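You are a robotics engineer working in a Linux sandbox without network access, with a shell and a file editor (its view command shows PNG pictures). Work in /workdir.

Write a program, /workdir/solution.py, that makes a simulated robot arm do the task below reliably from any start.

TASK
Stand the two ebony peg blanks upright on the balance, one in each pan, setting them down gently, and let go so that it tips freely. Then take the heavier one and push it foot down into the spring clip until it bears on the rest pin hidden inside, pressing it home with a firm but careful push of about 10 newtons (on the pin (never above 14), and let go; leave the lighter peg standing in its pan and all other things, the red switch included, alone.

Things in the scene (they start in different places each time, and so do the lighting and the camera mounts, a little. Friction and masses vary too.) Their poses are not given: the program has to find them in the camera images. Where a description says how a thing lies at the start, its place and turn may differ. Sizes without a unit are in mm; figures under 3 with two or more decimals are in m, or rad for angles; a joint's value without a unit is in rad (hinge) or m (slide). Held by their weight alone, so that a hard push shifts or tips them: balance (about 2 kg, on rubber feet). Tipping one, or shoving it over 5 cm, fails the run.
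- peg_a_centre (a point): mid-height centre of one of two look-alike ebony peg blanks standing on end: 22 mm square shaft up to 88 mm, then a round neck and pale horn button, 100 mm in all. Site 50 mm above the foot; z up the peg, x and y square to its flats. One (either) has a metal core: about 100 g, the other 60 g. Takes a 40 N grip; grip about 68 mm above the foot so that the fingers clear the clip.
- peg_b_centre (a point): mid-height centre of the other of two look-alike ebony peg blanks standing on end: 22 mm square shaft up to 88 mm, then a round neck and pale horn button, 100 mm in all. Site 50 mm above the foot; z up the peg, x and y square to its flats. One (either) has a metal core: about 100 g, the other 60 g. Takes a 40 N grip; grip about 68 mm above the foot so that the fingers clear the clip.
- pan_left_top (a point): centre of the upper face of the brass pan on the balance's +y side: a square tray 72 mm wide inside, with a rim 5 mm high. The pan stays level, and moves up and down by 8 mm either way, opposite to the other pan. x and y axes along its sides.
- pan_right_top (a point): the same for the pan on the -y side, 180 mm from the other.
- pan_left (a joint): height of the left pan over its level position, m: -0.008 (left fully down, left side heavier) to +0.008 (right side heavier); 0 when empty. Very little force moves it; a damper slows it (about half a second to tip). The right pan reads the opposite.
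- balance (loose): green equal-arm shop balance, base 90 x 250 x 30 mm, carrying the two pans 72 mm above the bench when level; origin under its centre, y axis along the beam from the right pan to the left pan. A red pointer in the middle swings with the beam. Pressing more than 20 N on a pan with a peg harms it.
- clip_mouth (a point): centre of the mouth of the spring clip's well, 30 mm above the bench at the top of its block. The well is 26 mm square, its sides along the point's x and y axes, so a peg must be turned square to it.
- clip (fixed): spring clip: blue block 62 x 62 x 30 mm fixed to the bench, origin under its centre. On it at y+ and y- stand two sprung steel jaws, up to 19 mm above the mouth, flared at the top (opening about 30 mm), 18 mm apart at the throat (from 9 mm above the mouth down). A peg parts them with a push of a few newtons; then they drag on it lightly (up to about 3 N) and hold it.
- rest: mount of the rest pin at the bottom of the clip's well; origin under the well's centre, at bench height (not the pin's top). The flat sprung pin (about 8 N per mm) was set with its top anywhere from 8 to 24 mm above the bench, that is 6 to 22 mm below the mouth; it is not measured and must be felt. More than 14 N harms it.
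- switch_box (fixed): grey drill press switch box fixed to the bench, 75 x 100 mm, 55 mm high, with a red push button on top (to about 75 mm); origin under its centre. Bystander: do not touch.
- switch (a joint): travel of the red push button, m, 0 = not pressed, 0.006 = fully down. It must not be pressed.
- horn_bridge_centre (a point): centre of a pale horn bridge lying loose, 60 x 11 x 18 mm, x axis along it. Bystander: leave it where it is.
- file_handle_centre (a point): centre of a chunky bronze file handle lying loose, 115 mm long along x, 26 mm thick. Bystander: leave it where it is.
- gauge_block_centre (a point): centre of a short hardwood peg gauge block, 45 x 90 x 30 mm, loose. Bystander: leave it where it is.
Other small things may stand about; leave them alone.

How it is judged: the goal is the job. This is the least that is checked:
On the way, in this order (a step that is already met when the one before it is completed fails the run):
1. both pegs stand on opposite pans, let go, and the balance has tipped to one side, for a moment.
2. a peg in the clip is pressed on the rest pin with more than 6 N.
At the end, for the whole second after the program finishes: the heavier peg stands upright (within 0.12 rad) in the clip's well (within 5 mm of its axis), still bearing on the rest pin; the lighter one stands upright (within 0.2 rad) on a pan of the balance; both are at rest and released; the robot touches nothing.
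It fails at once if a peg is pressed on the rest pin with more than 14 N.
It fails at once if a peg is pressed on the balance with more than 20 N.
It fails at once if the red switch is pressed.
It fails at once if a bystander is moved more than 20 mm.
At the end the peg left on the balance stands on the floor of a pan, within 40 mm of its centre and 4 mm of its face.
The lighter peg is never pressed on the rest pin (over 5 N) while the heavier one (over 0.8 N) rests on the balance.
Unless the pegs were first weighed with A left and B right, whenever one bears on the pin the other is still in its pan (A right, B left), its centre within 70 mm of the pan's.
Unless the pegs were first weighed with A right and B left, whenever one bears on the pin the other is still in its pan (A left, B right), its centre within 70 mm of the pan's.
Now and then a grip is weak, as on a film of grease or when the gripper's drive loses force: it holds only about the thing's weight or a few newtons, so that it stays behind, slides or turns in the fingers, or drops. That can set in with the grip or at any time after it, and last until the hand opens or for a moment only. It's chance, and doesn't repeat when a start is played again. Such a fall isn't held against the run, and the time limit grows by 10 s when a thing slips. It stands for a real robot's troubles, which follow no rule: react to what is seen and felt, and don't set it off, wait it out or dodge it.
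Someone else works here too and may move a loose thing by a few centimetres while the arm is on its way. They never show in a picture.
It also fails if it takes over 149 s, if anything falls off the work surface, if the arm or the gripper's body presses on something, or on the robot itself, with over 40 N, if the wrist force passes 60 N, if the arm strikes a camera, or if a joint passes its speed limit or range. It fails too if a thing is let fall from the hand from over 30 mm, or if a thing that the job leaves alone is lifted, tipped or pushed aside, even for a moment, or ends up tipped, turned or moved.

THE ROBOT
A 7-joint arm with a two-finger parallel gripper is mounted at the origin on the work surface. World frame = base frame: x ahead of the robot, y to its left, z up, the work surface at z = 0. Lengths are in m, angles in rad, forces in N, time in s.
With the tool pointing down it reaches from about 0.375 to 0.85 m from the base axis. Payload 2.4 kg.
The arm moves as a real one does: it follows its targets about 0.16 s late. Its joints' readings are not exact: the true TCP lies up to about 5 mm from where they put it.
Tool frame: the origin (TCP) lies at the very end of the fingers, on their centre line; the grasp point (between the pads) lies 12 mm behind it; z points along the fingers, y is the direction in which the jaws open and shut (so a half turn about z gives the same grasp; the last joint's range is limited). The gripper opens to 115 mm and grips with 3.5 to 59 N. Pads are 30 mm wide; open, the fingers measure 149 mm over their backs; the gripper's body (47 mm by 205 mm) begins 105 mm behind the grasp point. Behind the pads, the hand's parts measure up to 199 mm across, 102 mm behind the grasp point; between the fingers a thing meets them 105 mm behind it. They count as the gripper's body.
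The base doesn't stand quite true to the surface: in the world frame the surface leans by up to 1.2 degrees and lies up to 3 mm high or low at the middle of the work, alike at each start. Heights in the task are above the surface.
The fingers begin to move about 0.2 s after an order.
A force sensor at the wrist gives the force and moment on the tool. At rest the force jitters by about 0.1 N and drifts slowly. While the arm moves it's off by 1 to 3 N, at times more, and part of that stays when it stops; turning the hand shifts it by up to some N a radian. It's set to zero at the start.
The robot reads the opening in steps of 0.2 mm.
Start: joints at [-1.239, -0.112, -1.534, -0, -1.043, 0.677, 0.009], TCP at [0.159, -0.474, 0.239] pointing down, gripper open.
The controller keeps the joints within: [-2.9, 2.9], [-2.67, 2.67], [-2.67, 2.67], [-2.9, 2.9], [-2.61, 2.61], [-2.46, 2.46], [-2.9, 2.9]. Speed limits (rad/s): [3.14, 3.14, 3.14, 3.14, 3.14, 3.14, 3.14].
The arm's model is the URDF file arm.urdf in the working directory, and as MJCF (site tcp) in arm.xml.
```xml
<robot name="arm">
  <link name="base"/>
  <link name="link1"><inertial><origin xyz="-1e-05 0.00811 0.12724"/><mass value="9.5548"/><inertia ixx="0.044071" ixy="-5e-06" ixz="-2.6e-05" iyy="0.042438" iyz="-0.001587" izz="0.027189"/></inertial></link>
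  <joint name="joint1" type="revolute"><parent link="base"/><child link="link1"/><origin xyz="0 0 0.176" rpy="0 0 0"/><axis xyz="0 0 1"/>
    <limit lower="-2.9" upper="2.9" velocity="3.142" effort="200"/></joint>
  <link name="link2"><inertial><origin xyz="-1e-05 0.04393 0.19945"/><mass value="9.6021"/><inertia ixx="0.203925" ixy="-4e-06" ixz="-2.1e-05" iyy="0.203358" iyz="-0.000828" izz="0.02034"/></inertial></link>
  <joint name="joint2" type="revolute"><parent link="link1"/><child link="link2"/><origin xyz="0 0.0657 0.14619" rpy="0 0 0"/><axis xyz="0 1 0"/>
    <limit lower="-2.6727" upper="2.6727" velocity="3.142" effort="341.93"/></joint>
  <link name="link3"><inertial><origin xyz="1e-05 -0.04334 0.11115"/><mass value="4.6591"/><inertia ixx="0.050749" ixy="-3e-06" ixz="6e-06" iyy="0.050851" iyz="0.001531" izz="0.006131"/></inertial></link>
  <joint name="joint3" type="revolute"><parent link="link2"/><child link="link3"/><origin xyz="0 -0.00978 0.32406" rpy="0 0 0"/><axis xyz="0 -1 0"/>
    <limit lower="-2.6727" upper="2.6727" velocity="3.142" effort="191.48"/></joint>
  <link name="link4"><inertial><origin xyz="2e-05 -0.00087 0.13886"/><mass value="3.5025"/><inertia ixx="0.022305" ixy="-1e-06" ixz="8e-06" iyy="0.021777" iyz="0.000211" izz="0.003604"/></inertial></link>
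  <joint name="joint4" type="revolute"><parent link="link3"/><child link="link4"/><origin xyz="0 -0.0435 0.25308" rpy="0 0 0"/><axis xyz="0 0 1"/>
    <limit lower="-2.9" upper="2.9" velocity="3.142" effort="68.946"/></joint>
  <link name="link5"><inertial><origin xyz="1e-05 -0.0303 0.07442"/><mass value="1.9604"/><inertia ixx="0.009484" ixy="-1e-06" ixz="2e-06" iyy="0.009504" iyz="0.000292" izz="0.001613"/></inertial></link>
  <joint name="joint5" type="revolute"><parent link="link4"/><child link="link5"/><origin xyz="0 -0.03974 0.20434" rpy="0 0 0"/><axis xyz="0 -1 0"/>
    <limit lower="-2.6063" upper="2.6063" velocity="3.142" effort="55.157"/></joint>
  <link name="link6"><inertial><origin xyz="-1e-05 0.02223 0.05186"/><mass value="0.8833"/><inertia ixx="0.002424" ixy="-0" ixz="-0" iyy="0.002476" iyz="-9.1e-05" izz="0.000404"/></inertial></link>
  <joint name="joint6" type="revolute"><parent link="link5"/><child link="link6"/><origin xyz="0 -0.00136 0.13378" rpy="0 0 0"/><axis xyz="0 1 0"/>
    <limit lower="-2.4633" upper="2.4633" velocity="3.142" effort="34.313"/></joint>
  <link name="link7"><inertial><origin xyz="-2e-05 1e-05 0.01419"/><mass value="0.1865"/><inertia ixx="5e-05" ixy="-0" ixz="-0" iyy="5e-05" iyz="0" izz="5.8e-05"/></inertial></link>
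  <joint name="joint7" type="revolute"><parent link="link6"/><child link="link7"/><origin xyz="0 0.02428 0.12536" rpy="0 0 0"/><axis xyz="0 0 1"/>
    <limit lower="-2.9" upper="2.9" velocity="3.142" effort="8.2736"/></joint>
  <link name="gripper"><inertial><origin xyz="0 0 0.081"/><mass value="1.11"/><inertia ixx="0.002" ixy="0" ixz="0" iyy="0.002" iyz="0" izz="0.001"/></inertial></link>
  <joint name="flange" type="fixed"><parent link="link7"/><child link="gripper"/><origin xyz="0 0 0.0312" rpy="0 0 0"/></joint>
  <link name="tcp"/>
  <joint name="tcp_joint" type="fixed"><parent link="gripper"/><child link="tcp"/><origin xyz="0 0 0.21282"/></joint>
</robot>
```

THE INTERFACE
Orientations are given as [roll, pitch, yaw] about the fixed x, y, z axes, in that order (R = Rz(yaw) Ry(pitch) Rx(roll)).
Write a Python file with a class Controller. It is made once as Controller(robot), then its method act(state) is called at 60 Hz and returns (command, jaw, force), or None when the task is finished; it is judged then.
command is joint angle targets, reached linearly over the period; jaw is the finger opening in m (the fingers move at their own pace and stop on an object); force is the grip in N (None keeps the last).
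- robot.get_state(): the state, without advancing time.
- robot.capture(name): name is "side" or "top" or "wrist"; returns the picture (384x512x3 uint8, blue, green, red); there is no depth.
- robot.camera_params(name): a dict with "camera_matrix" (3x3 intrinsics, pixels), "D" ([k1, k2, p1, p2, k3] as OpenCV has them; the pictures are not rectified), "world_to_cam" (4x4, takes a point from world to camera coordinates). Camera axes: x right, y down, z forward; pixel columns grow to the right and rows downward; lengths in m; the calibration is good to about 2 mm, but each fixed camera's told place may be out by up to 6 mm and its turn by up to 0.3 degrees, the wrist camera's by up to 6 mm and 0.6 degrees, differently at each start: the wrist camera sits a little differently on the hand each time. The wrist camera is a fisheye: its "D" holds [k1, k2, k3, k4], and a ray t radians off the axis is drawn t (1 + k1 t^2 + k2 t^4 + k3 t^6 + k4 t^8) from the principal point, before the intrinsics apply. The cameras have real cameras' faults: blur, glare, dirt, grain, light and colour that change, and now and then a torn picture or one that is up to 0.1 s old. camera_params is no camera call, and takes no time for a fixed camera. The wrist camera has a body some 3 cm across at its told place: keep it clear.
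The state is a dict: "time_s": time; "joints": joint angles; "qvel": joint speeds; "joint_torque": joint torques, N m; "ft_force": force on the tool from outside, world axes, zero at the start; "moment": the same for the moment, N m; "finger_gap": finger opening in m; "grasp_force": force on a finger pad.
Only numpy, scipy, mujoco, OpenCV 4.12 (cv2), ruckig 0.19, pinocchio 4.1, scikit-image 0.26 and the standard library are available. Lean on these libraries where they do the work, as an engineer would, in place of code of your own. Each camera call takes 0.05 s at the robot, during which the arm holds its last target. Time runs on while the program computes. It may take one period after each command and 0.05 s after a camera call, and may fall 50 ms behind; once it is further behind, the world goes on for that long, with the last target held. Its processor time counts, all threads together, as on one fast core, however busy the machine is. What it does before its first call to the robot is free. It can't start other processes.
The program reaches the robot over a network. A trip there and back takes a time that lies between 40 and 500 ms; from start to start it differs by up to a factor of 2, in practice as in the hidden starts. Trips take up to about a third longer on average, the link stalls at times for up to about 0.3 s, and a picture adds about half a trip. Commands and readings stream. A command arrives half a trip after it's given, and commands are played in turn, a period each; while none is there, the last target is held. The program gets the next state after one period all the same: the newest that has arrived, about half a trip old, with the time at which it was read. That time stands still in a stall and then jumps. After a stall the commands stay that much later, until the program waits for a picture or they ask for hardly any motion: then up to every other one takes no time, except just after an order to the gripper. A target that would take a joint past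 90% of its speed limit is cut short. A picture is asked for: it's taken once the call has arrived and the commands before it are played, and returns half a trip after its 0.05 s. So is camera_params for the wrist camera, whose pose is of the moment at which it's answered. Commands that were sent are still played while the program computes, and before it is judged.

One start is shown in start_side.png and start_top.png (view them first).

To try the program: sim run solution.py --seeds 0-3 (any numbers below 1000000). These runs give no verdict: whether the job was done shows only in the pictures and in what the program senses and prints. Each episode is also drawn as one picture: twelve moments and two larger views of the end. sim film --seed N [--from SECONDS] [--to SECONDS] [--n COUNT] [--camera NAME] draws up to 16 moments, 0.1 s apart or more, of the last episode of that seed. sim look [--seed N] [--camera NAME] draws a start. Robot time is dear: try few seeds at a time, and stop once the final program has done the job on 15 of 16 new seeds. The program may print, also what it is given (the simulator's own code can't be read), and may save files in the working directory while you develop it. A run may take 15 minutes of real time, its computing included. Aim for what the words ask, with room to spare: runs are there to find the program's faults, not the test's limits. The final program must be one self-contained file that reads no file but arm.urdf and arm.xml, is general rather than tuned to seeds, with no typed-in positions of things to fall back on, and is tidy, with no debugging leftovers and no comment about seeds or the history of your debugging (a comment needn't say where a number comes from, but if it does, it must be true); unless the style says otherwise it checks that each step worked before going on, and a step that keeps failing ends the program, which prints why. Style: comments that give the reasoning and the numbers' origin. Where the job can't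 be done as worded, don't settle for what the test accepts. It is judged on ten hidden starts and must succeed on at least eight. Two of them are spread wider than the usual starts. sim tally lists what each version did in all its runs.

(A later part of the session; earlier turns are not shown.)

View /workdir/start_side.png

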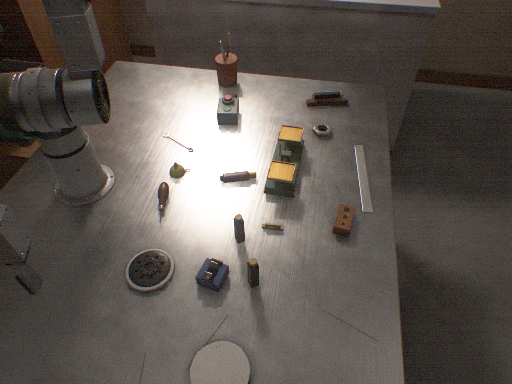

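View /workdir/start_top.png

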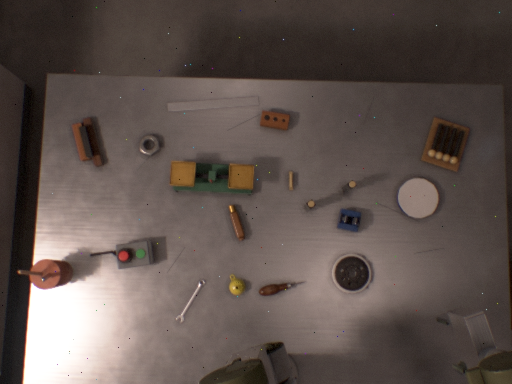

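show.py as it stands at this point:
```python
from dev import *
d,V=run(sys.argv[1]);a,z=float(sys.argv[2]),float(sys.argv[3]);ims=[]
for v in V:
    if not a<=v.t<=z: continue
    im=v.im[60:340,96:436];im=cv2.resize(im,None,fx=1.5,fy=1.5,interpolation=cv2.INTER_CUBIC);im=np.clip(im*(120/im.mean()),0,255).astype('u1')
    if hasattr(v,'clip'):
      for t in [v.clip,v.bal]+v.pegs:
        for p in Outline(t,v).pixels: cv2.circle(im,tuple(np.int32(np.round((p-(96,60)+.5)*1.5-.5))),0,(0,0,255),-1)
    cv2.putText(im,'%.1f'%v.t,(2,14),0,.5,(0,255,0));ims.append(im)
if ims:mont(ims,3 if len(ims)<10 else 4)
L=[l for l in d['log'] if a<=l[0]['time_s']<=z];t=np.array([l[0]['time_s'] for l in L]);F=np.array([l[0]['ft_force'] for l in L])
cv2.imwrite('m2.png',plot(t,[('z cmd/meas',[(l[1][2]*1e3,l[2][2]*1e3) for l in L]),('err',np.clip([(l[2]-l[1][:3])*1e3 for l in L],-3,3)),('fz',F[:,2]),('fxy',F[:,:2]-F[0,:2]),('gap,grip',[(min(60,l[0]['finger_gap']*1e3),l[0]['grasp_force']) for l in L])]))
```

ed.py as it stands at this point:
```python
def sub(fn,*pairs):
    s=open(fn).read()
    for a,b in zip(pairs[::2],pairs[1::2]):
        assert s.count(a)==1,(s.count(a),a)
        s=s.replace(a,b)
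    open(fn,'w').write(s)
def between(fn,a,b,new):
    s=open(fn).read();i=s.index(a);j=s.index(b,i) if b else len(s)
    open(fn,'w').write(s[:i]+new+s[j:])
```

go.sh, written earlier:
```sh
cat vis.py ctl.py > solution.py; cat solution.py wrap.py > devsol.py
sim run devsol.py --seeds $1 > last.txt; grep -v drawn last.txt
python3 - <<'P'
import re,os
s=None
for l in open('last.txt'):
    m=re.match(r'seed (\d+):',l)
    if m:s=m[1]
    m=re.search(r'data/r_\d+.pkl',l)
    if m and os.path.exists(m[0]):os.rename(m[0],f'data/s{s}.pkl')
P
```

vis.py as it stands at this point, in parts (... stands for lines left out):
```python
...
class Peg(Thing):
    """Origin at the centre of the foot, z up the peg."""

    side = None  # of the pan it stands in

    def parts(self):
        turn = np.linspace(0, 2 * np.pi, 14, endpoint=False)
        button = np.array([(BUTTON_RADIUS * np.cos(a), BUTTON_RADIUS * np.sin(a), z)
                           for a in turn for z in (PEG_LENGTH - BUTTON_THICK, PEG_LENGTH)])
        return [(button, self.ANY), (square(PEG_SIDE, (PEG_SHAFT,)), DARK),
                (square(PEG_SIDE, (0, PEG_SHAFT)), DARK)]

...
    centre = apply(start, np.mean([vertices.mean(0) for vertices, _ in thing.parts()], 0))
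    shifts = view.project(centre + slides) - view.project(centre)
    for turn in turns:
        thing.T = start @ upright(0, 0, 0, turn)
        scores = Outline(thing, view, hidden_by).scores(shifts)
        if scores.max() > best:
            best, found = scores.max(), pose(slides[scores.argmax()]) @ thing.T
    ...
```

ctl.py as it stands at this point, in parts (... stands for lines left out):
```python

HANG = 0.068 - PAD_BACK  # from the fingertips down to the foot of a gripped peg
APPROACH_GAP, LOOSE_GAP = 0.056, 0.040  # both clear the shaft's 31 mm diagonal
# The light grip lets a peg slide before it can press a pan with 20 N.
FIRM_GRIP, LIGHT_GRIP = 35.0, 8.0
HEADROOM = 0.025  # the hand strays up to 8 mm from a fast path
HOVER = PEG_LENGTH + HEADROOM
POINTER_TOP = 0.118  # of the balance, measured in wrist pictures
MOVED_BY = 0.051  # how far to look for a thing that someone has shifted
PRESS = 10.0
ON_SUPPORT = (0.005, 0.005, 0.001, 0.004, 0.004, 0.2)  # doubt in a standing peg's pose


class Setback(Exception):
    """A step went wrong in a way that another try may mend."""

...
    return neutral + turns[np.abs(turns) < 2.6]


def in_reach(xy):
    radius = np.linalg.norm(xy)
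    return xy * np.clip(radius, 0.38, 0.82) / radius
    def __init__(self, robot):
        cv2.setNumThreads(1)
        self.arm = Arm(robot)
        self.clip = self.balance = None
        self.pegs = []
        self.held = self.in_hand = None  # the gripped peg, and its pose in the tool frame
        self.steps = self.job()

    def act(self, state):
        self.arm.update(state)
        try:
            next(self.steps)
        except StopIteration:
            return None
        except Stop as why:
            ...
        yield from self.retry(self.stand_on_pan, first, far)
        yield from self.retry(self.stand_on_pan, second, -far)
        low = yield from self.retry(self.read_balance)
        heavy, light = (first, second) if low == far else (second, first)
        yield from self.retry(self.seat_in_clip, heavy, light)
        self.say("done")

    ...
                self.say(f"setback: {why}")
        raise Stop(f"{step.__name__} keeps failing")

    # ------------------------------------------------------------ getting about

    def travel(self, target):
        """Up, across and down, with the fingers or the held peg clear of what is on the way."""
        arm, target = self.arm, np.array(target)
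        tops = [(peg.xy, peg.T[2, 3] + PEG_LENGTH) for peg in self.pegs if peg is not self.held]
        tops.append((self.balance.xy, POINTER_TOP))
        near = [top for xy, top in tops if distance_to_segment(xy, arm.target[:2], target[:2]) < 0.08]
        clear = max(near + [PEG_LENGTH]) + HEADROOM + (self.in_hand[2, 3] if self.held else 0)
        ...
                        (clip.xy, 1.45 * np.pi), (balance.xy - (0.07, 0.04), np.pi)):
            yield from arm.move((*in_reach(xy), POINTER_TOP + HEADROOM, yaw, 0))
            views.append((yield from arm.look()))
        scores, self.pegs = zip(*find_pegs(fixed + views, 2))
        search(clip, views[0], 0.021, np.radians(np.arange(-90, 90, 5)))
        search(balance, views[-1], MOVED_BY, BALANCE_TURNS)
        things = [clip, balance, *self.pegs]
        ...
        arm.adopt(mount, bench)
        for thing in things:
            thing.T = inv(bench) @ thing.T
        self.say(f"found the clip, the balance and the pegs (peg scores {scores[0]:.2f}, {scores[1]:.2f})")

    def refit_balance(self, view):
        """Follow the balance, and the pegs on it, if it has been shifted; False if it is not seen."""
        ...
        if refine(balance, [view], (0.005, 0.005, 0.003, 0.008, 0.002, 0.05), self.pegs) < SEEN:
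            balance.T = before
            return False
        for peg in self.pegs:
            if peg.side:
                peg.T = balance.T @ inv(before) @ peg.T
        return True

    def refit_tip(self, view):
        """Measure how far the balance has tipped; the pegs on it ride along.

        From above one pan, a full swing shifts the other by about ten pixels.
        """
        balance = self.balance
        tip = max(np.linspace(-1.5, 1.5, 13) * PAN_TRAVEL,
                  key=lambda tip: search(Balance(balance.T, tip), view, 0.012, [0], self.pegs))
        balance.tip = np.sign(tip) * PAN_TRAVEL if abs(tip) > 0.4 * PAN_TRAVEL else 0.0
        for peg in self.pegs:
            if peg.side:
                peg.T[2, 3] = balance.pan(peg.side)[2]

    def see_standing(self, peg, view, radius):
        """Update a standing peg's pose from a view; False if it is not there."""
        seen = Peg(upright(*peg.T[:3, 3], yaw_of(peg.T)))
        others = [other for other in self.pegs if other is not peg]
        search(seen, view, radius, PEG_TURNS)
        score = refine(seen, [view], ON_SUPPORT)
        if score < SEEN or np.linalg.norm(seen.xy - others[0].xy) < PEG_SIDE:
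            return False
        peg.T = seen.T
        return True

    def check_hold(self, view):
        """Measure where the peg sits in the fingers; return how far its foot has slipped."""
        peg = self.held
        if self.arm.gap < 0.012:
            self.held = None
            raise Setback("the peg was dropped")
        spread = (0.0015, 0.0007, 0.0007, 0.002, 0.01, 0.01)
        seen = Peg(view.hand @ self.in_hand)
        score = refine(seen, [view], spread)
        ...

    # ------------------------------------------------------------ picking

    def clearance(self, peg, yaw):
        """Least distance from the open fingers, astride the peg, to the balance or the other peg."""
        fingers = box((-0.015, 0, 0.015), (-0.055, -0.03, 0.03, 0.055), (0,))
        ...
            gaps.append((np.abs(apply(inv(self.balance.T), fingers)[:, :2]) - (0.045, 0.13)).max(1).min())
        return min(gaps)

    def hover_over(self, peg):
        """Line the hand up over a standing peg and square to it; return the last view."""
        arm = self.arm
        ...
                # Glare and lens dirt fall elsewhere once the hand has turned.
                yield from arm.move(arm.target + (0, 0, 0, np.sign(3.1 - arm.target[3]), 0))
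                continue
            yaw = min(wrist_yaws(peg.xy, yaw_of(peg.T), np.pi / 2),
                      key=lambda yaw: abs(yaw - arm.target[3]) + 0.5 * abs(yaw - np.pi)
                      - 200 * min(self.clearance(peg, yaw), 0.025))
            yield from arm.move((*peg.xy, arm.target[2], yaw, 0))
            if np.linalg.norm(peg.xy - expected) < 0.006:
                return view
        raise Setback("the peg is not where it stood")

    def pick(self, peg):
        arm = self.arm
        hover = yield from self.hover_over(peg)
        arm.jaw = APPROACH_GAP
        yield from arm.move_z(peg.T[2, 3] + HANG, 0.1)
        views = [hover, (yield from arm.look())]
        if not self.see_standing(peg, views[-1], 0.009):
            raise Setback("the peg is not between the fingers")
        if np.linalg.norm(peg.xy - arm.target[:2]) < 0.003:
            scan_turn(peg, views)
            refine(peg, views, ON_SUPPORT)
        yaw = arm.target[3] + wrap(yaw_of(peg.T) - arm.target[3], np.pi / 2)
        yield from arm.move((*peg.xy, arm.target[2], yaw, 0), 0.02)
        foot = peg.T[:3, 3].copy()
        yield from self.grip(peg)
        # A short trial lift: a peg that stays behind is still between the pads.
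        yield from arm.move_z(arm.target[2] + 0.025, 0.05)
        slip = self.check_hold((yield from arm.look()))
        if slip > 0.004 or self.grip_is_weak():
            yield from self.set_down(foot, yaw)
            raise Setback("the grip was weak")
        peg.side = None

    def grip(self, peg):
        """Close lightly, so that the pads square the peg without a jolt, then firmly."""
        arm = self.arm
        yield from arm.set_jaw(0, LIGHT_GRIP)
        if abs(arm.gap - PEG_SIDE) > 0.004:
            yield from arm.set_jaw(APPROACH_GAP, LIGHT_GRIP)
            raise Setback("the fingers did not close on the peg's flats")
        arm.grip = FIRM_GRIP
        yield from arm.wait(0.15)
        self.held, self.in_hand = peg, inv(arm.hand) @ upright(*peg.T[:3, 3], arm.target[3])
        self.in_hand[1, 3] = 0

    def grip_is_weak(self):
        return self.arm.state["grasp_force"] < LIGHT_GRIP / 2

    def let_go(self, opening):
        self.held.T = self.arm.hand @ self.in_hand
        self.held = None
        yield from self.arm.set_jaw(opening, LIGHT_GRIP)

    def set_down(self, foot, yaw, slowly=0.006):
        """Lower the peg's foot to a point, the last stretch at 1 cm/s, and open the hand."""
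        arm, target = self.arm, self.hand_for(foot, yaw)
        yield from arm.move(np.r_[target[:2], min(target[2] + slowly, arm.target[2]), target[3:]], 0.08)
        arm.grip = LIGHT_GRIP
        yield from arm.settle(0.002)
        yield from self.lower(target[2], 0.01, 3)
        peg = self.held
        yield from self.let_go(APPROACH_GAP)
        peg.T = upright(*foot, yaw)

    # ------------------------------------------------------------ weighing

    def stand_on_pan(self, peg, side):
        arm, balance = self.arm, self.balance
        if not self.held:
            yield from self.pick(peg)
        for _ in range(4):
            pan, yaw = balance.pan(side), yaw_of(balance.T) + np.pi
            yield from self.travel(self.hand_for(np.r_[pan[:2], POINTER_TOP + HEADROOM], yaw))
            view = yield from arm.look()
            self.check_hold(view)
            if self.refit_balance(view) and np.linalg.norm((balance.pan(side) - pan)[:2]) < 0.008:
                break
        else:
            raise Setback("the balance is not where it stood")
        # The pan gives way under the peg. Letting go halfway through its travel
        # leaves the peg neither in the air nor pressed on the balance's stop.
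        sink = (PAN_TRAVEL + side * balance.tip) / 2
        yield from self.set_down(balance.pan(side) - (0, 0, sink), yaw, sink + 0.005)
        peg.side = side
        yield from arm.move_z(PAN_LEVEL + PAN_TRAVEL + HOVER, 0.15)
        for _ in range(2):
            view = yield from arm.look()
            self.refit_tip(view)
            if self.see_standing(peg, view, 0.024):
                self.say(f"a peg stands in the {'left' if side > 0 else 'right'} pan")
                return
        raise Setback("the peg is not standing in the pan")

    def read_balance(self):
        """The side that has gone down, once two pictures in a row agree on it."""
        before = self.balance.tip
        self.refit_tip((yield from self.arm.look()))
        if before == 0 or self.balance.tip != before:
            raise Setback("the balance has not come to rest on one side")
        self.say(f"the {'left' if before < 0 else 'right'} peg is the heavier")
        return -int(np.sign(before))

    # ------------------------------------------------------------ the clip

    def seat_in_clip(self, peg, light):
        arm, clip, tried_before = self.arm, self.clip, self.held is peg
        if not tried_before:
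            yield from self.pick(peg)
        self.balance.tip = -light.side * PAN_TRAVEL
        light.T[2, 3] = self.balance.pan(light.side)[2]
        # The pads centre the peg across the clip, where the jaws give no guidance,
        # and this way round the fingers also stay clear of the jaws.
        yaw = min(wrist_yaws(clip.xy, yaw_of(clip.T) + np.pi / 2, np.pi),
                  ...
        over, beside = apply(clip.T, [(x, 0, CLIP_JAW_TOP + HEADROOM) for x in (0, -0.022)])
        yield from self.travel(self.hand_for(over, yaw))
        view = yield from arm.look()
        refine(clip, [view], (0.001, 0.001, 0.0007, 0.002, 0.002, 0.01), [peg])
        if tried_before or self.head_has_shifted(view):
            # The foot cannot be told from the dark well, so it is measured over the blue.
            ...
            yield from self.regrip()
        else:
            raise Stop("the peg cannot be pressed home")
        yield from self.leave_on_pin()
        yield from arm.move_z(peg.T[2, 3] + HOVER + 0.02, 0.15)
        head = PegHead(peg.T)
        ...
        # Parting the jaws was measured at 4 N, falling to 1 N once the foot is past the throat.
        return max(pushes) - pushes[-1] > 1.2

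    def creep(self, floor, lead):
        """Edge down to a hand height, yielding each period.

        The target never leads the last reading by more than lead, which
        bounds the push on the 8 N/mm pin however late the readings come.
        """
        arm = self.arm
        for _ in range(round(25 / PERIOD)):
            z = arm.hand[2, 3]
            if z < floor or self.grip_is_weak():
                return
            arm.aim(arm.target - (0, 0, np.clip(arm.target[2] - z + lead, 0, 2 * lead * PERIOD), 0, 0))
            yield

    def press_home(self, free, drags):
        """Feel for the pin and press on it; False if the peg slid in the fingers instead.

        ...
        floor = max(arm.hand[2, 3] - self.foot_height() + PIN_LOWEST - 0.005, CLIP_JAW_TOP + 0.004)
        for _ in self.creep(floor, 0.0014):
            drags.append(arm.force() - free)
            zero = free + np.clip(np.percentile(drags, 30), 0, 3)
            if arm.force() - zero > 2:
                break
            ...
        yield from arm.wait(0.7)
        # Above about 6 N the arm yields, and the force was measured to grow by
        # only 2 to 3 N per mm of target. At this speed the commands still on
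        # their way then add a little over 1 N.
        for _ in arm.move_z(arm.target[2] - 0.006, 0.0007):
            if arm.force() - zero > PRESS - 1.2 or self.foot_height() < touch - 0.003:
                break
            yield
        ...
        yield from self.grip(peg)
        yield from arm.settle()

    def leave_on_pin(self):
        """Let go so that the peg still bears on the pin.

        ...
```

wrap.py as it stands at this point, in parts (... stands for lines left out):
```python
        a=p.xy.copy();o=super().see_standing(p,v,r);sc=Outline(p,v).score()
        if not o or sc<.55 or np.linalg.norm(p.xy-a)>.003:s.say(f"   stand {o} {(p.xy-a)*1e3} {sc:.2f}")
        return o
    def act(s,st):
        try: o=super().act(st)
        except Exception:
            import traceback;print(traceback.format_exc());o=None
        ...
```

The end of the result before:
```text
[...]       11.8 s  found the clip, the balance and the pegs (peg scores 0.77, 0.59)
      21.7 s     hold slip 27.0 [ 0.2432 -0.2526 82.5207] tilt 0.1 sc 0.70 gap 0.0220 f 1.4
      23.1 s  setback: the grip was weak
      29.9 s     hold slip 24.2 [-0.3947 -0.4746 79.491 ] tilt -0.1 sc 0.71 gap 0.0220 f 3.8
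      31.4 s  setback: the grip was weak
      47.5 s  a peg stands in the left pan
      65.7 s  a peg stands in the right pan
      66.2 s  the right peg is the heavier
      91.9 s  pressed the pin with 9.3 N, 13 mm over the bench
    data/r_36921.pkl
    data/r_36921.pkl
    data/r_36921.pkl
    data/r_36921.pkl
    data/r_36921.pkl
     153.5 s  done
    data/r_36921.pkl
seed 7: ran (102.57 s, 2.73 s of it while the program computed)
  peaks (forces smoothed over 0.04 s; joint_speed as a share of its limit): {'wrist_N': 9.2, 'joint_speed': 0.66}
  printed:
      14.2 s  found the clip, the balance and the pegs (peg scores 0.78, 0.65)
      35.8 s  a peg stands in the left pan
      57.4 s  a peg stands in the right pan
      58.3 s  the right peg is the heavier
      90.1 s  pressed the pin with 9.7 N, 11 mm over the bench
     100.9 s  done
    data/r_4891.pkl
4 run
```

```bash
cd /workdir; python3 show.py 4 82 95; cp m2.png m3.png; python3 show.py 5 68 84; cp m2.png m4.png; python3 show.py 6 17 40
```

View /workdir/m3.png

View /workdir/m4.png

View /workdir/m2.png

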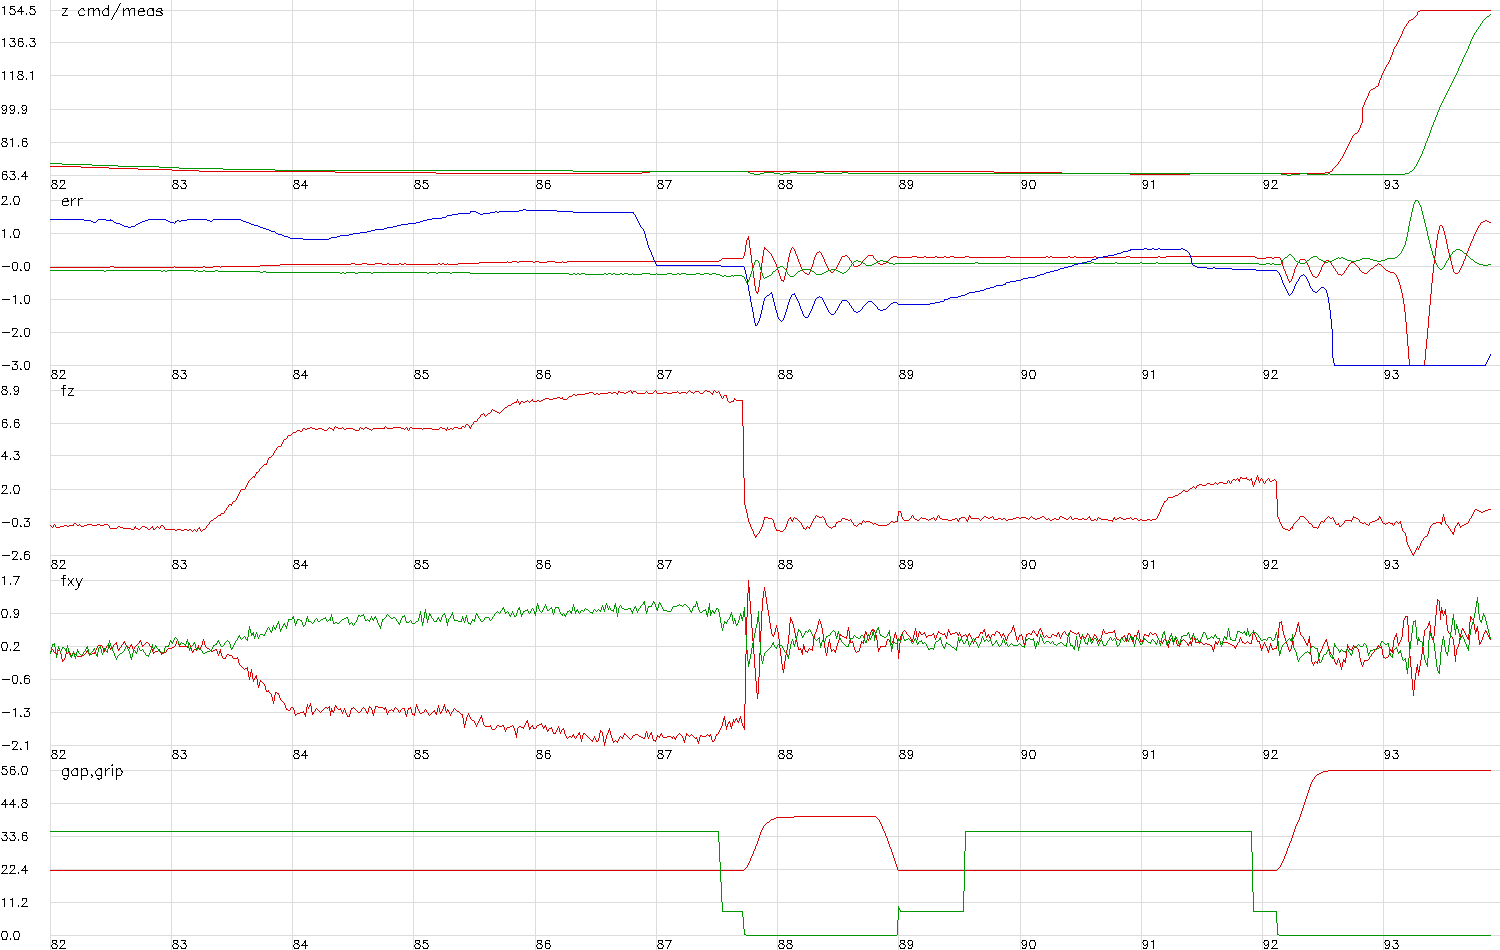

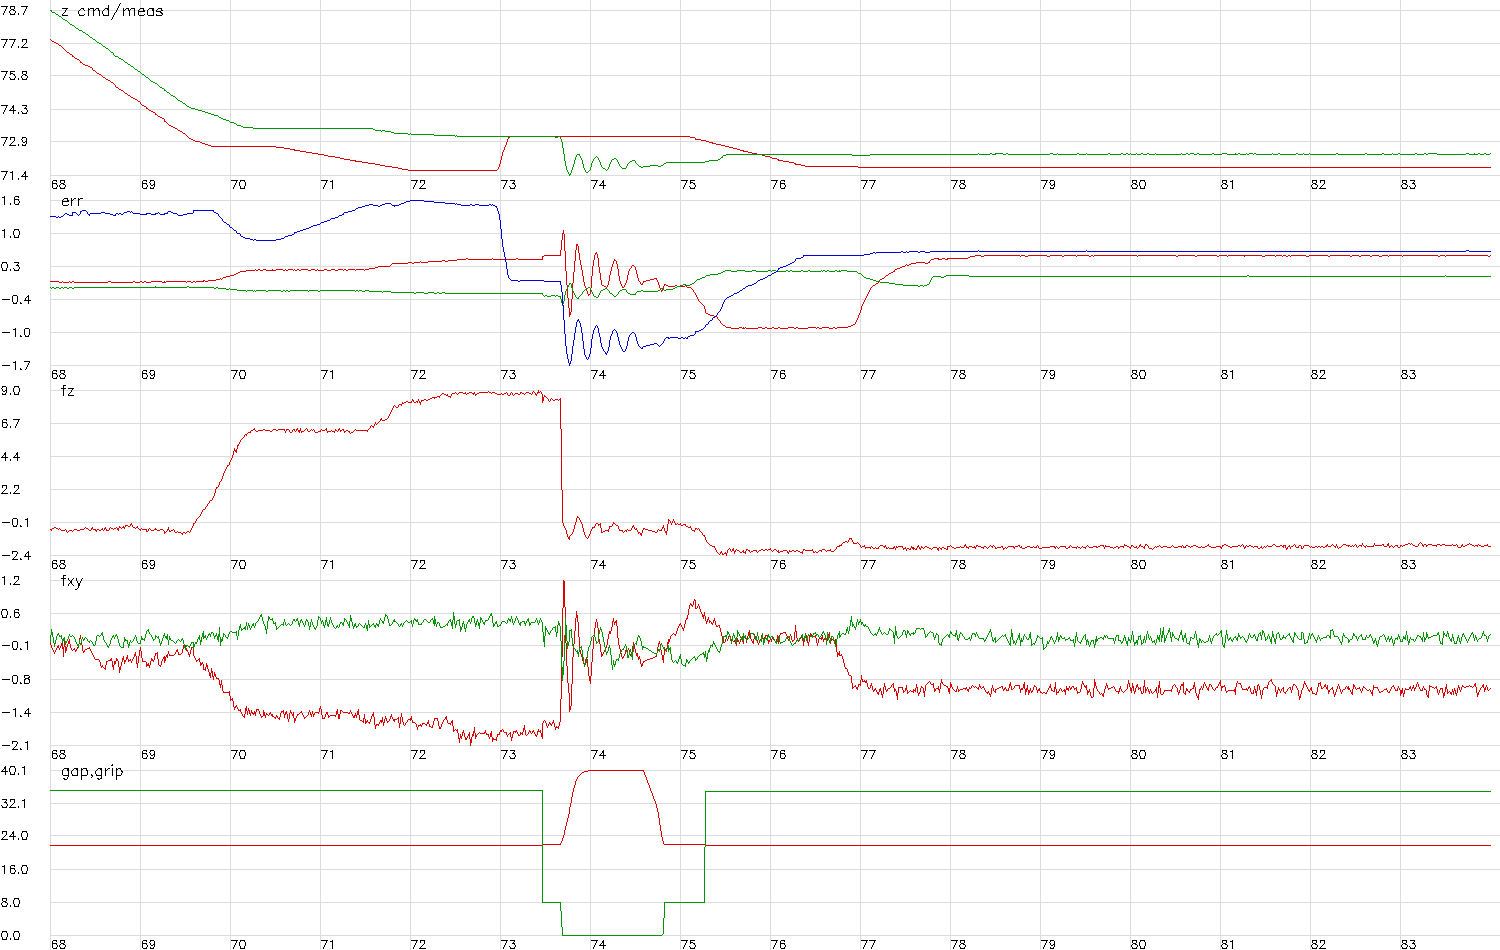

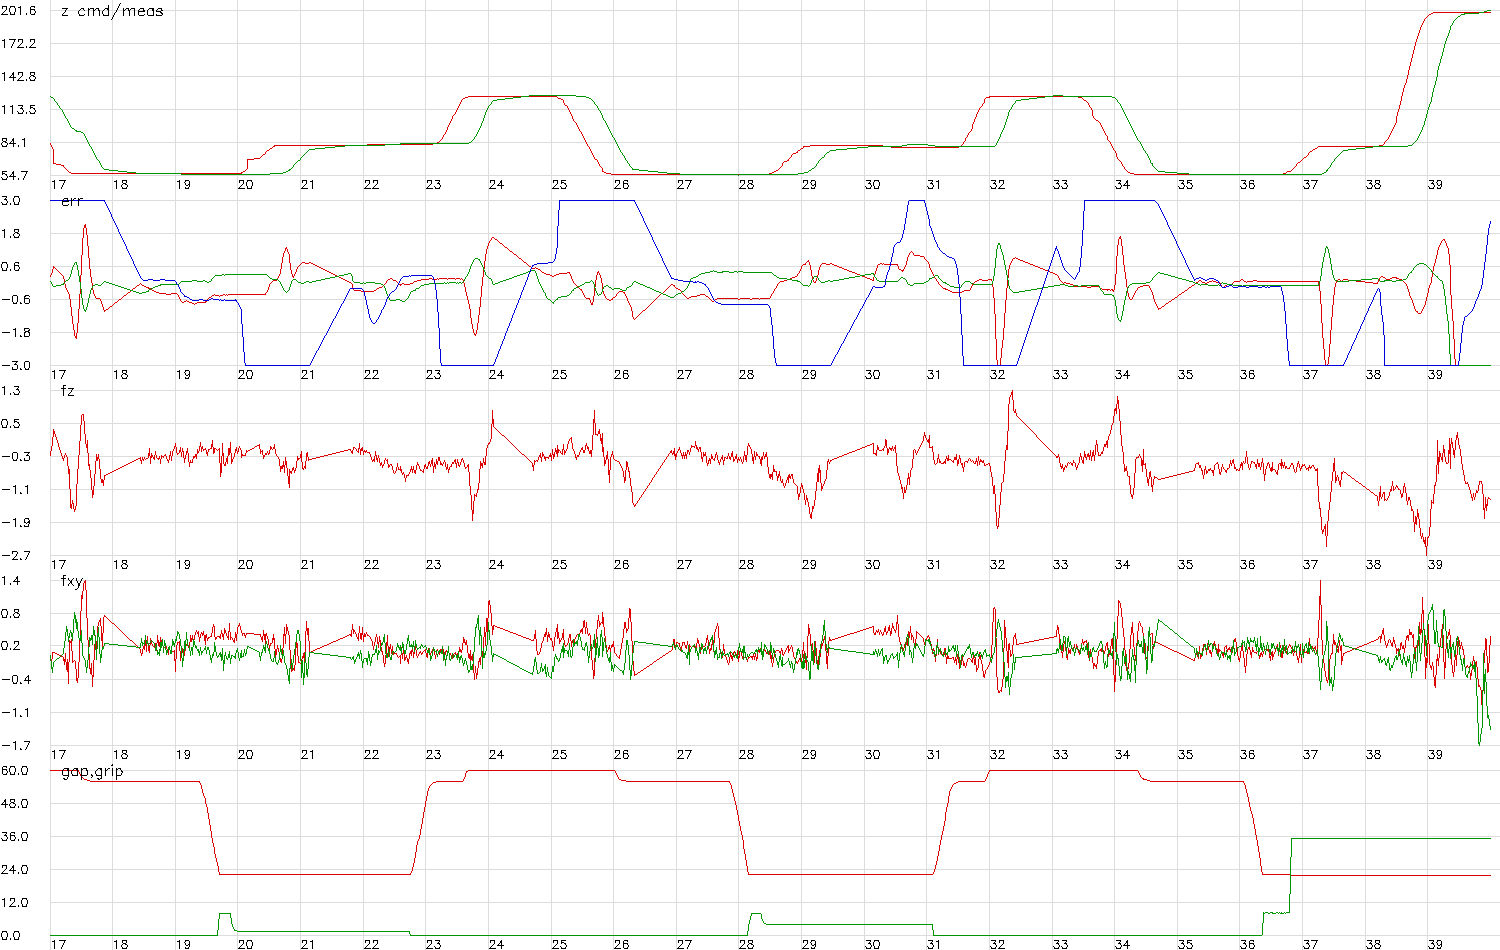

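```bash
cd /workdir; cat >> vis.py <<'E'


def bar_evidence(view, yaws):
    """For each yaw and cell: does a dark bar lie centred there, with a yellowish end ahead?"""
    layer, seen = plan_view(view, 0.7 * PEG_SIDE)
    light, yellow = (cv2.blur(layer[..., channel], (3, 3)) for channel in (0, 1))
    for yaw in yaws:
        along, across = np.array([[np.cos(yaw), np.sin(yaw)], [-np.sin(yaw), np.cos(yaw)]])
        dark = np.minimum(shifted(light, *0.023 * across), shifted(light, *-0.023 * across)) - light
        bar = np.min([shifted(dark, *step * along) for step in (-0.036, -0.005, 0.026)], 0).clip(0)
        end = (shifted(yellow, *0.047 * along) - yellow).clip(0)
        yield seen * bar / (bar + 0.15) * (0.5 + 0.5 * end / (end + 0.1))


def find_lying_pegs(views, before, count):
    """Likely poses of a fallen peg. What already lay there in the view before is no peg."""
    yaws = np.radians(np.arange(0, 360, 12))
    evidence = [np.array(list(bar_evidence(view, yaws))) for view in [before, *views]]
    old = np.array([cv2.dilate(layer, np.ones((7, 7))) for layer in evidence[0]])
    fresh = np.mean(evidence[1:], 0) - old
    score, found = fresh.max(0), []
    for _ in range(count):
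        _, xy = peak_of(score)
        yaw = yaws[fresh[(slice(None), *np.int32(np.round((xy - GRID[0, 0]) / CELL)))].argmax()]
        found += [Peg(upright(*xy, PEG_SIDE / 2, yaw + turn) @ pose((-PEG_LENGTH / 2, 0, 0), (0, np.pi / 2, 0)))
                  for turn in (0, np.pi)]
        score[np.linalg.norm(GRID - xy, axis=-1) < 0.02] = 0
    return found
E
python3 - <<'E'
from ed import *
sub('vis.py','''    side = None  # of the pan it stands in
''','''    side = None  # of the pan it stands in
    lost = False

    @property
    def lying(self):
        return self.T[2, 2] < 0.5
''','''        thing.T = start @ upright(0, 0, 0, turn)
''','''        thing.T = upright(*centre, turn) @ pose(-centre) @ start
''')
between('ctl.py','    def aim(','    @property\n    def hand','''    def solve(self, target, joints):
        """Damped least-squares inverse kinematics from joints that are already close."""
        goal, J = self.bench @ hand_pose(*target), np.zeros((6, 7))
        for _ in range(2):
            T = self.bench @ self.forward(joints)
            mujoco.mj_comPos(self.model, self.data)
            mujoco.mj_jacSite(self.model, self.data, J[:3], J[3:], self.model.site("tcp").id)
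            error = np.r_[goal[:3, 3] - T[:3, 3], cv2.Rodrigues(goal[:3, :3] @ T[:3, :3].T)[0].ravel()]
            joints = joints + J.T @ np.linalg.solve(J @ J.T + 1e-4 * np.eye(6), error)
        return np.clip(joints, *(self.model.jnt_range.T * 0.97))

    def aim(self, target):
        """Step to a hand target close to the last one, at under 3/4 of the joints' speed limit."""
        self.target = np.array(target)
        step = self.solve(target, self.joints) - self.joints
        self.joints = self.joints + step / max(1, np.abs(step).max() / (2.3 * PERIOD))

    def can_follow(self, targets):
        """Whether the joints can take the hand through these targets, well inside their ranges."""
        joints = self.joints
        for start, end in itertools.pairwise([self.target, *targets]):
            for target in np.linspace(start, end, 25):
                joints = self.solve(target, joints)
                if (np.any(np.abs(joints) > 0.94 * self.model.jnt_range[:, 1])
                        or np.abs(self.forward(joints) - hand_pose(*target)).max() > 0.002):
                    return False
        return True

''')
sub('ctl.py','''        self.arm.update(state)
        try:''','''        self.arm.update(state)
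        if self.held and self.arm.gap > EMPTY_GAP:
            self.held.T = self.arm.hand @ self.in_hand
        try:''','''FIRM_GRIP, LIGHT_GRIP = 35.0, 8.0''','''FIRM_GRIP, LIGHT_GRIP, LEAST_GRIP = 35.0, 8.0, 3.5''',
'''# The light grip''','''EMPTY_GAP = 0.010  # thinner than any part of a peg
# The light grip''','''PRESS = 10.0
''','''PRESS = 10.0
# A fallen peg is gripped with the hand leaning this far one way, and stood up
# with it leaning the rest of a right angle the other way.
LEAN = np.radians(40)
''',
'''        self.clip = self.balance = None
''','''        self.clip = self.balance = self.first_view = None
''',
'''        self.say(f"found the clip, the balance and the pegs (peg scores {scores[0]:.2f}, {scores[1]:.2f})")
''','''        self.first_view = fixed[0]
        self.say("found the clip, the balance and the pegs")

    def find_again(self, peg):
        """Look round where a lost peg was last known: standing in a pan or on the bench, or lying."""
        arm, views = self.arm, []
        arm.jaw = JAW_OPEN
        for offset in sorted(((-0.06, -0.06), (-0.02, 0.06)),
                             key=lambda offset: np.linalg.norm(peg.xy + offset - arm.target[:2])):
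            yield from self.travel((*in_reach(peg.xy + offset), OVER_BALANCE, np.pi, 0))
            views.append((yield from arm.look()))
        other = self.other(peg)
        options = [option for _, option in find_pegs(views, 3)] + find_lying_pegs(views, self.first_view, 3)
        for side in {1, -1} - {other.side}:
            for tip in (-PAN_TRAVEL, PAN_TRAVEL):
                options.append(Peg(upright(*Balance(self.balance.T, tip).pan(side), 0)))
                options[-1].side = side
        fits = []
        for option in options:
            view = max(views, key=lambda view: len(Outline(option, view).pixels))
            search(option, view, 0.027 if option.side else 0.012,
                   PEG_TURNS / 4 if option.lying else PEG_TURNS)
            refine(option, views, ON_ITS_SIDE if option.lying else ON_SUPPORT)
            if np.linalg.norm(option.xy - other.xy) > PEG_SIDE:
                fits.append((np.mean([Outline(option, view).score() for view in views]), option))
        score, best = max(fits, key=lambda fit: fit[0])
        if score < SEEN + 0.05:
            raise Setback("the lost peg is not seen standing, nor lying flat on the bench")
        peg.T, peg.side, peg.lost = best.T, best.side, False
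        self.say(f"found the peg {'lying' if peg.lying else 'standing'}")
''','''        scores, self.pegs = zip(*find_pegs(fixed + views, 2))
''','''        self.pegs = [peg for _, peg in find_pegs(fixed + views, 2)]
''','''MOVED_BY =''','''OVER_BALANCE = PAN_LEVEL + PAN_TRAVEL + HOVER
MOVED_BY =''','''  # doubt in a standing peg's pose
''','''  # doubt in a standing peg's pose
ON_ITS_SIDE = (0.001, 0.005, 0.005, 0.2, 0.004, 0.004)  # and in a lying one's, whose x is down
''',
'''        others = [other for other in self.pegs if other is not peg]
''','','others[0].xy','self.other(peg).xy',
'''    # ------------------------------------------------------------ getting about
''','''    def other(self, peg):
        return self.pegs[peg is self.pegs[0]]

    def lose(self, peg, why):
        peg.lost, peg.side, self.held = True, None, None
        self.tip_to(-(self.other(peg).side or 0) * PAN_TRAVEL)
        raise Setback(why)

    def tip_to(self, tip):
        """Note the balance's new tip; the pegs on it ride along."""
        self.balance.tip = tip
        for peg in self.pegs:
            if peg.side:
                peg.T[2, 3] = self.balance.pan(peg.side)[2]

    # ------------------------------------------------------------ getting about
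''','''for peg in self.pegs if peg is not self.held]''','''for peg in self.pegs
                if peg is not self.held and not peg.lost]''',
'''        balance.tip = np.sign(tip) * PAN_TRAVEL if abs(tip) > 0.4 * PAN_TRAVEL else 0.0
        for peg in self.pegs:
            if peg.side:
                peg.T[2, 3] = balance.pan(peg.side)[2]
''','''        self.tip_to(np.sign(tip) * PAN_TRAVEL if abs(tip) > 0.4 * PAN_TRAVEL else 0.0)
''','''tipped; the pegs on it ride along.
''','''tipped.
''',
'''    def check_hold(self, view):''','''    def check_not_dropped(self):
        if self.arm.gap < EMPTY_GAP:
            self.lose(self.held, "the peg was dropped")

    def check_hold(self, view):''','''        if self.arm.gap < 0.012:
            self.held = None
            raise Setback("the peg was dropped")
''','''        self.check_not_dropped()
''','''        raise Setback("the peg is not where it stood")''','''        self.lose(peg, "the peg is not where it stood")''')
between('ctl.py','    def clearance(','    def hover_over','''    def clearance(self, target, peg):
        """Least distance from the hand, opened for this peg, to the other things of the job."""
        half_gap = APPROACH_GAP / 2
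        hand = apply(hand_pose(*target), np.vstack([
            box((-0.015, 0, 0.015), (-half_gap - 0.02, -half_gap, half_gap, half_gap + 0.02), (0, -0.03)),
            box((-0.024, 0.024), np.linspace(-0.103, 0.103, 11), (-0.114, -0.16)),
            self.arm.mount[:3, 3] + square(0.03, (0.015,))]))
        other = self.other(peg)
        # Each as its pose, half length, half width and height.
        blocks = [(self.balance.T, 0.045, 0.13, PAN_LEVEL + PAN_TRAVEL + PAN_RIM),
                  (self.balance.T, 0.025, 0.015, POINTER_TOP),
                  (self.clip.T, CLIP_SIDE / 2, 0.036, CLIP_JAW_TOP),
                  (other.T, PEG_SIDE / 2, PEG_SIDE / 2, PEG_LENGTH)]
        return min((np.abs(apply(inv(T), hand)) - size).max(1).min() for T, *size in blocks)

''')
between('ctl.py','            yaw = min(wrist_yaws(peg.xy, yaw_of(peg.T), np.pi / 2)','            if np.linalg.norm(peg.xy - expected)','''            grasps = [(*peg.xy, peg.T[2, 3] + HANG, yaw, 0)
                      for yaw in wrist_yaws(peg.xy, yaw_of(peg.T), np.pi / 2)]
            yaw = min(grasps, key=lambda grasp: abs(grasp[3] - arm.target[3]) + 0.5 * abs(grasp[3] - np.pi)
                      - 200 * min(self.clearance(grasp, peg), HEADROOM))[3]
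            yield from arm.move((*peg.xy, arm.target[2], yaw, 0))
''')
between('ctl.py','    def pick(self','    def grip_is_weak','''    def pick(self, peg):
        if peg.lost:
            yield from self.find_again(peg)
        yield from (self.pick_lying if peg.lying else self.pick_standing)(peg)
        peg.side = None
        self.tip_to(-(self.other(peg).side or 0) * PAN_TRAVEL)

    def pick_standing(self, peg):
        arm = self.arm
        hover = yield from self.hover_over(peg)
        arm.jaw = APPROACH_GAP
        yield from arm.move_z(peg.T[2, 3] + HANG, 0.1)
        views = [hover, (yield from arm.look())]
        if not self.see_standing(peg, views[-1], 0.009):
            raise Setback("the peg is not between the fingers")
        if np.linalg.norm(peg.xy - arm.target[:2]) < 0.003:
            scan_turn(peg, views)
            refine(peg, views, ON_SUPPORT)
        foot, yaw = peg.T[:3, 3], arm.target[3] + wrap(yaw_of(peg.T) - arm.target[3], np.pi / 2)
        peg.T = upright(*foot, yaw)
        yield from arm.move((*peg.xy, arm.target[2], yaw, 0), 0.02)
        yield from self.grip(peg)
        # A short trial lift: a peg that stays behind is still between the pads.
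        yield from arm.move_z(arm.target[2] + 0.025, 0.05)
        slip = self.check_hold((yield from arm.look()))
        if slip > 0.004 or self.grip_is_weak():
            yield from self.set_down(foot, yaw)
            raise Setback("the peg slipped as it was lifted")

    def pick_lying(self, peg):
        """Grip a fallen peg with the hand leaning over its head, and lift it."""
        arm = self.arm
        heading = np.arctan2(peg.T[1, 2], peg.T[0, 2])
        # The fingertips aim at the middle of the shaft, their low corners 3 mm over the bench.
        tips = apply(peg.T, (0, 0, PEG_LENGTH / 2)) + (0, 0, 0.015 * np.sin(LEAN) + 0.003 - PEG_SIDE / 2)
        for yaw, pitch in ((heading + np.pi, -LEAN), (heading, LEAN)):
            grasp = np.r_[tips, np.pi + wrap(yaw - np.pi), pitch]
            above = np.r_[tips[:2], arm.target[2], grasp[3:]]
            if self.clearance(grasp, peg) > 0.002 and arm.can_follow([above, grasp]):
                break
        else:
            raise Stop("the fallen peg lies where the hand cannot get at it")
        arm.jaw = LOOSE_GAP
        yield from arm.move(above)
        yield from arm.move_z(grasp[2] + 0.035, 0.2)
        view = yield from arm.look()
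        search(peg, view, 0.009, PEG_TURNS / 4)
        try:
            if refine(peg, [view], ON_ITS_SIDE) < SEEN:
                self.lose(peg, "the fallen peg is not where it lay")
            grasp[:2] = apply(peg.T, (0, 0, PEG_LENGTH / 2))[:2]
            yield from arm.move(grasp + (0, 0, 0.03, 0, 0), 0.05)
            yield from arm.move_z(grasp[2] + 0.004, 0.05)
            yield from arm.settle(0.002)
            yield from self.lower(grasp[2], 0.01, 4)
            yield from self.grip(peg)
        except Setback:
            yield from arm.move(above, 0.15)
            raise
        yield from arm.move(above, 0.15)

    def grip(self, peg):
        """Close lightly, so that the pads square the peg without a jolt, then firmly."""
        arm = self.arm
        for _ in range(4):
            yield from arm.set_jaw(0, LIGHT_GRIP)
            on_flats = abs(arm.gap - PEG_SIDE) < 0.004
            if on_flats:
                arm.grip = FIRM_GRIP
                yield from arm.wait(0.2)
                if not self.grip_is_weak():
                    self.held, self.in_hand = peg, inv(arm.hand) @ peg.T
                    self.in_hand[1, 3] = 0
                    return
                self.say("the grip is weak; taking a new one")
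            yield from arm.set_jaw(LOOSE_GAP, LIGHT_GRIP)
            if not on_flats:
                break
        raise Setback("the fingers did not close firmly on the peg's flats")

''')
sub('ctl.py','''["grasp_force"] < LIGHT_GRIP / 2''','''["grasp_force"] < 0.75 * LIGHT_GRIP''','''        self.held.T = self.arm.hand @ self.in_hand
        self.held = None
''','''        self.held = None
''')
between('ctl.py','    def stand_on_pan','    def read_balance','''    def stand_on_pan(self, peg, side):
        arm, balance = self.arm, self.balance
        if not self.held:
            yield from self.pick(peg)
        for _ in range(4):
            # With the hand turned along the beam, the camera sees both pans.
            pan, yaw = balance.pan(side), yaw_of(balance.T) + np.pi
            yield from self.travel((*pan[:2], OVER_BALANCE, yaw, 0))
            view = yield from arm.look()
            self.check_hold(view)
            if self.refit_balance(view) and np.linalg.norm((balance.pan(side) - pan)[:2]) < 0.008:
                break
        else:
            raise Setback("the balance is not where it stood")
        pan, setting_yaw = balance.pan(side), yaw
        if abs(self.hand_for(pan, yaw)[4]) > LEAN / 2:
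            setting_yaw = yield from self.swing_upright(pan, yaw)
        # The pan gives way under the peg. Letting go halfway through its travel
        # leaves the peg neither in the air nor pressed on the balance's stop.
        sink = (PAN_TRAVEL + side * balance.tip) / 2
        yield from self.set_down(pan - (0, 0, sink), setting_yaw, sink + 0.005)
        peg.side = side
        yield from arm.move_z(OVER_BALANCE, 0.15)
        yield from arm.move((*arm.target[:3], yaw, 0))
        for _ in range(2):
            view = yield from arm.look()
            self.refit_tip(view)
            if self.see_standing(peg, view, 0.024):
                self.say(f"a peg stands in the {'left' if side > 0 else 'right'} pan")
                return
        self.lose(peg, "the peg is not standing in the pan")

    def swing_upright(self, pan, yaw):
        """Lean the hand until a peg gripped aslant hangs upright over the pan; return the yaw."""
        for turn in np.radians([0, 45, -45, 90, -90, 135, -135]):
            above, down = (self.hand_for(pan + (0, 0, z), yaw + turn) for z in (0.07, -PAN_TRAVEL))
            if self.clearance(down, self.held) > 0.01 and self.arm.can_follow([above, down]):
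                yield from self.arm.move(above)
                return yaw + turn
        raise Stop("the arm cannot turn the peg upright over the pan")

''')
sub('ctl.py','''        if not tried_before:
            yield from self.pick(peg)
        self.balance.tip = -light.side * PAN_TRAVEL
        light.T[2, 3] = self.balance.pan(light.side)[2]
''','''        if peg.lost:
            yield from self.find_again(peg)
        if peg.lying:
            yield from self.stand_on_pan(peg, -self.other(peg).side)
        if not tried_before:
            yield from self.pick(peg)
''','def seat_in_clip(self, peg, light)','def seat_in_clip(self, peg)',
'''        heavy, light = (first, second) if low == far else (second, first)
        yield from self.retry(self.seat_in_clip, heavy, light)''','''        yield from self.retry(self.seat_in_clip, first if low == far else second)''',
'''        refine(clip, [view], (0.001''','''        self.check_not_dropped()
        refine(clip, [view], (0.001''',
'''        yield from self.leave_on_pin()''','''        yield from self.leave_on_pin(free + drag_of(drags))''',
'''free + np.clip(np.percentile(drags, 30), 0, 3)''','''free + drag_of(drags)''',
'''def in_reach(''','''def drag_of(pushes):
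    """The jaws' drag (3 N at most, by the task) from the pushes felt while sliding in."""
    return np.clip(np.percentile(pushes, 30), 0, 3)


def in_reach(''','PRESS - 1.2','PRESS - 0.9','a little over 1 N','about 1 N')
between('ctl.py','    def creep(','    def press_home','''    def creep(self, floor, lead):
        """Edge down to a hand height, yielding each period.

        The target runs no more than lead ahead of the last reading, which bounds
        the push on the 8 N/mm pin however late the readings come. Beyond that it
        only crawls, to overcome the joints' dead band of up to 1 mm.
        """
        arm = self.arm
        while arm.target[2] > floor - lead and not self.grip_is_weak():
            room = arm.target[2] - arm.hand[2, 3] + lead
            arm.aim(arm.target - (0, 0, np.clip(room, 0.0003 * PERIOD, 0.003 * PERIOD), 0, 0))
            yield

''')
between('ctl.py','    def leave_on_pin',None,'''    def leave_on_pin(self, zero):
        """Let go so that the peg still bears on the pin; zero is the force of sliding alone.

        Friction in the joints keeps the arm from easing off smoothly, so the
        grip is eased instead. Should the pin spring the peg up a little, a
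        light second touch seats it again.
        """
        arm, peg, seated = self.arm, self.held, False
        for _ in range(4):
            arm.grip = LEAST_GRIP
            yield from arm.move_z(arm.hand[2, 3], 0.05)
            yield from arm.wait(0.3)
            yield from self.let_go(APPROACH_GAP if seated else LOOSE_GAP)
            if seated:
                return
            yield from self.grip(peg)
            for _ in self.creep(arm.hand[2, 3] - 0.004, 0.0005):
                seated = arm.force() - zero > 2
                if seated:
                    break
                yield
        yield from self.let_go(APPROACH_GAP)
        raise Stop("the peg does not rest on the pin")
''')
sub('ctl.py','self.arm.set_jaw(opening, LIGHT_GRIP)','self.arm.set_jaw(opening, min(self.arm.grip, LIGHT_GRIP))')
sub('wrap.py','''        return o
    def act(s,st):''','''        return o
    def fault(s,o): return o
    def act(s,st):''','try: o=super().act(st)','try: o=s.fault(super().act(st))')
sub('go.sh','wrap.py >','wrap.py $2 >')
E
cat > drop.py <<'E'
def _fault(s,o):
    # development only: open the hand once in mid-carry
    if o is None: return o
    n=getattr(s,'nd',0)
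    if s.held and s.arm.target[2]>.17 or 0<n: s.nd=n=n+1
    return (o[0],.04,o[2]) if 20<n<45 else o
Controller.fault=_fault
E
bash go.sh 8-9; bash go.sh 10-11 drop.py
```

```text
seed 8: ran (132.6 s, 3.2 s of it while the program computed)
  peaks (forces smoothed over 0.04 s; joint_speed as a share of its limit): {'wrist_N': 9.98, 'joint_speed': 0.56}; upsets: ['balance was moved 16 mm at 11.6 s']
  printed:
      12.7 s  found the clip, the balance and the pegs
      16.2 s     stand True [ 4.6042 -6.1076] 0.55
      33.4 s  a peg stands in the left pan
      37.6 s     stand True [10.1851 -7.7824] 0.60
      55.0 s  a peg stands in the right pan
      55.6 s  the left peg is the heavier
      58.7 s     stand True [-4.0466 -0.5008] 0.61
      84.4 s  pressed the pin with 10.4 N, 15 mm over the bench
      86.0 s  setback: the fingers did not close firmly on the peg's flats
      90.2 s     stand True [-0.1133 -2.0401] 0.55
      93.5 s     hold slip 1.9 [-1.8543 -1.0094 55.1297] tilt 0.3 sc 0.65 gap 0.0221 f 34.7
     101.2 s  setback: the peg met the rim of the well
     121.8 s  pressed the pin with 10.0 N, 13 mm over the bench
     130.9 s  done
    data/r_31989.pkl
seed 9: ran (83.78 s, 2.54 s of it while the program computed)
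  peaks (forces smoothed over 0.04 s; joint_speed as a share of its limit): {'wrist_N': 9.95, 'joint_speed': 0.69}; upsets: ['balance was moved 22 mm at 10.0 s']
  printed:
      11.1 s  found the clip, the balance and the pegs
      29.4 s  a peg stands in the left pan
      48.1 s  a peg stands in the right pan
      48.7 s  the right peg is the heavier
      75.5 s  pressed the pin with 10.1 N, 11 mm over the bench
      82.2 s  done
    data/r_6040.pkl
2 run
seed 10: ran (109.13 s, 3.31 s of it while the program computed)
  peaks (forces smoothed over 0.04 s; joint_speed as a share of its limit): {'wrist_N': 9.17, 'joint_speed': 0.61}
  printed:
      11.9 s  found the clip, the balance and the pegs
      26.2 s  setback: the peg was dropped
      30.5 s  found the peg lying
      52.7 s     stand True [-4.0246 -0.9532] 0.62
      52.7 s  a peg stands in the left pan
      72.2 s  a peg stands in the right pan
      72.8 s  the left peg is the heavier
      98.9 s  pressed the pin with 9.7 N, 19 mm over the bench
     107.5 s  done
    data/r_56919.pkl
seed 11: ran (59.17 s, 4.35 s of it while the program computed)
  peaks (forces smoothed over 0.04 s; joint_speed as a share of its limit): {'wrist_N': 2.45, 'joint_speed': 0.64}
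  printed:
      14.6 s  found the clip, the balance and the pegs
      29.7 s  setback: the peg was dropped
      34.5 s  setback: the lost peg is not seen standing, nor lying flat on the bench
      38.7 s  setback: the lost peg is not seen standing, nor lying flat on the bench
      42.9 s  found the peg standing
      48.1 s     stand False [0. 0.] 0.02
      50.8 s     stand False [0. 0.] 0.19
      53.4 s     stand False [0. 0.] 0.02
      56.1 s     stand False [0. 0.] 0.19
      57.3 s  setback: the peg is not where it stood
      57.3 s  giving up: stand_on_pan keeps failing
    data/r_38191.pkl
2 run
```

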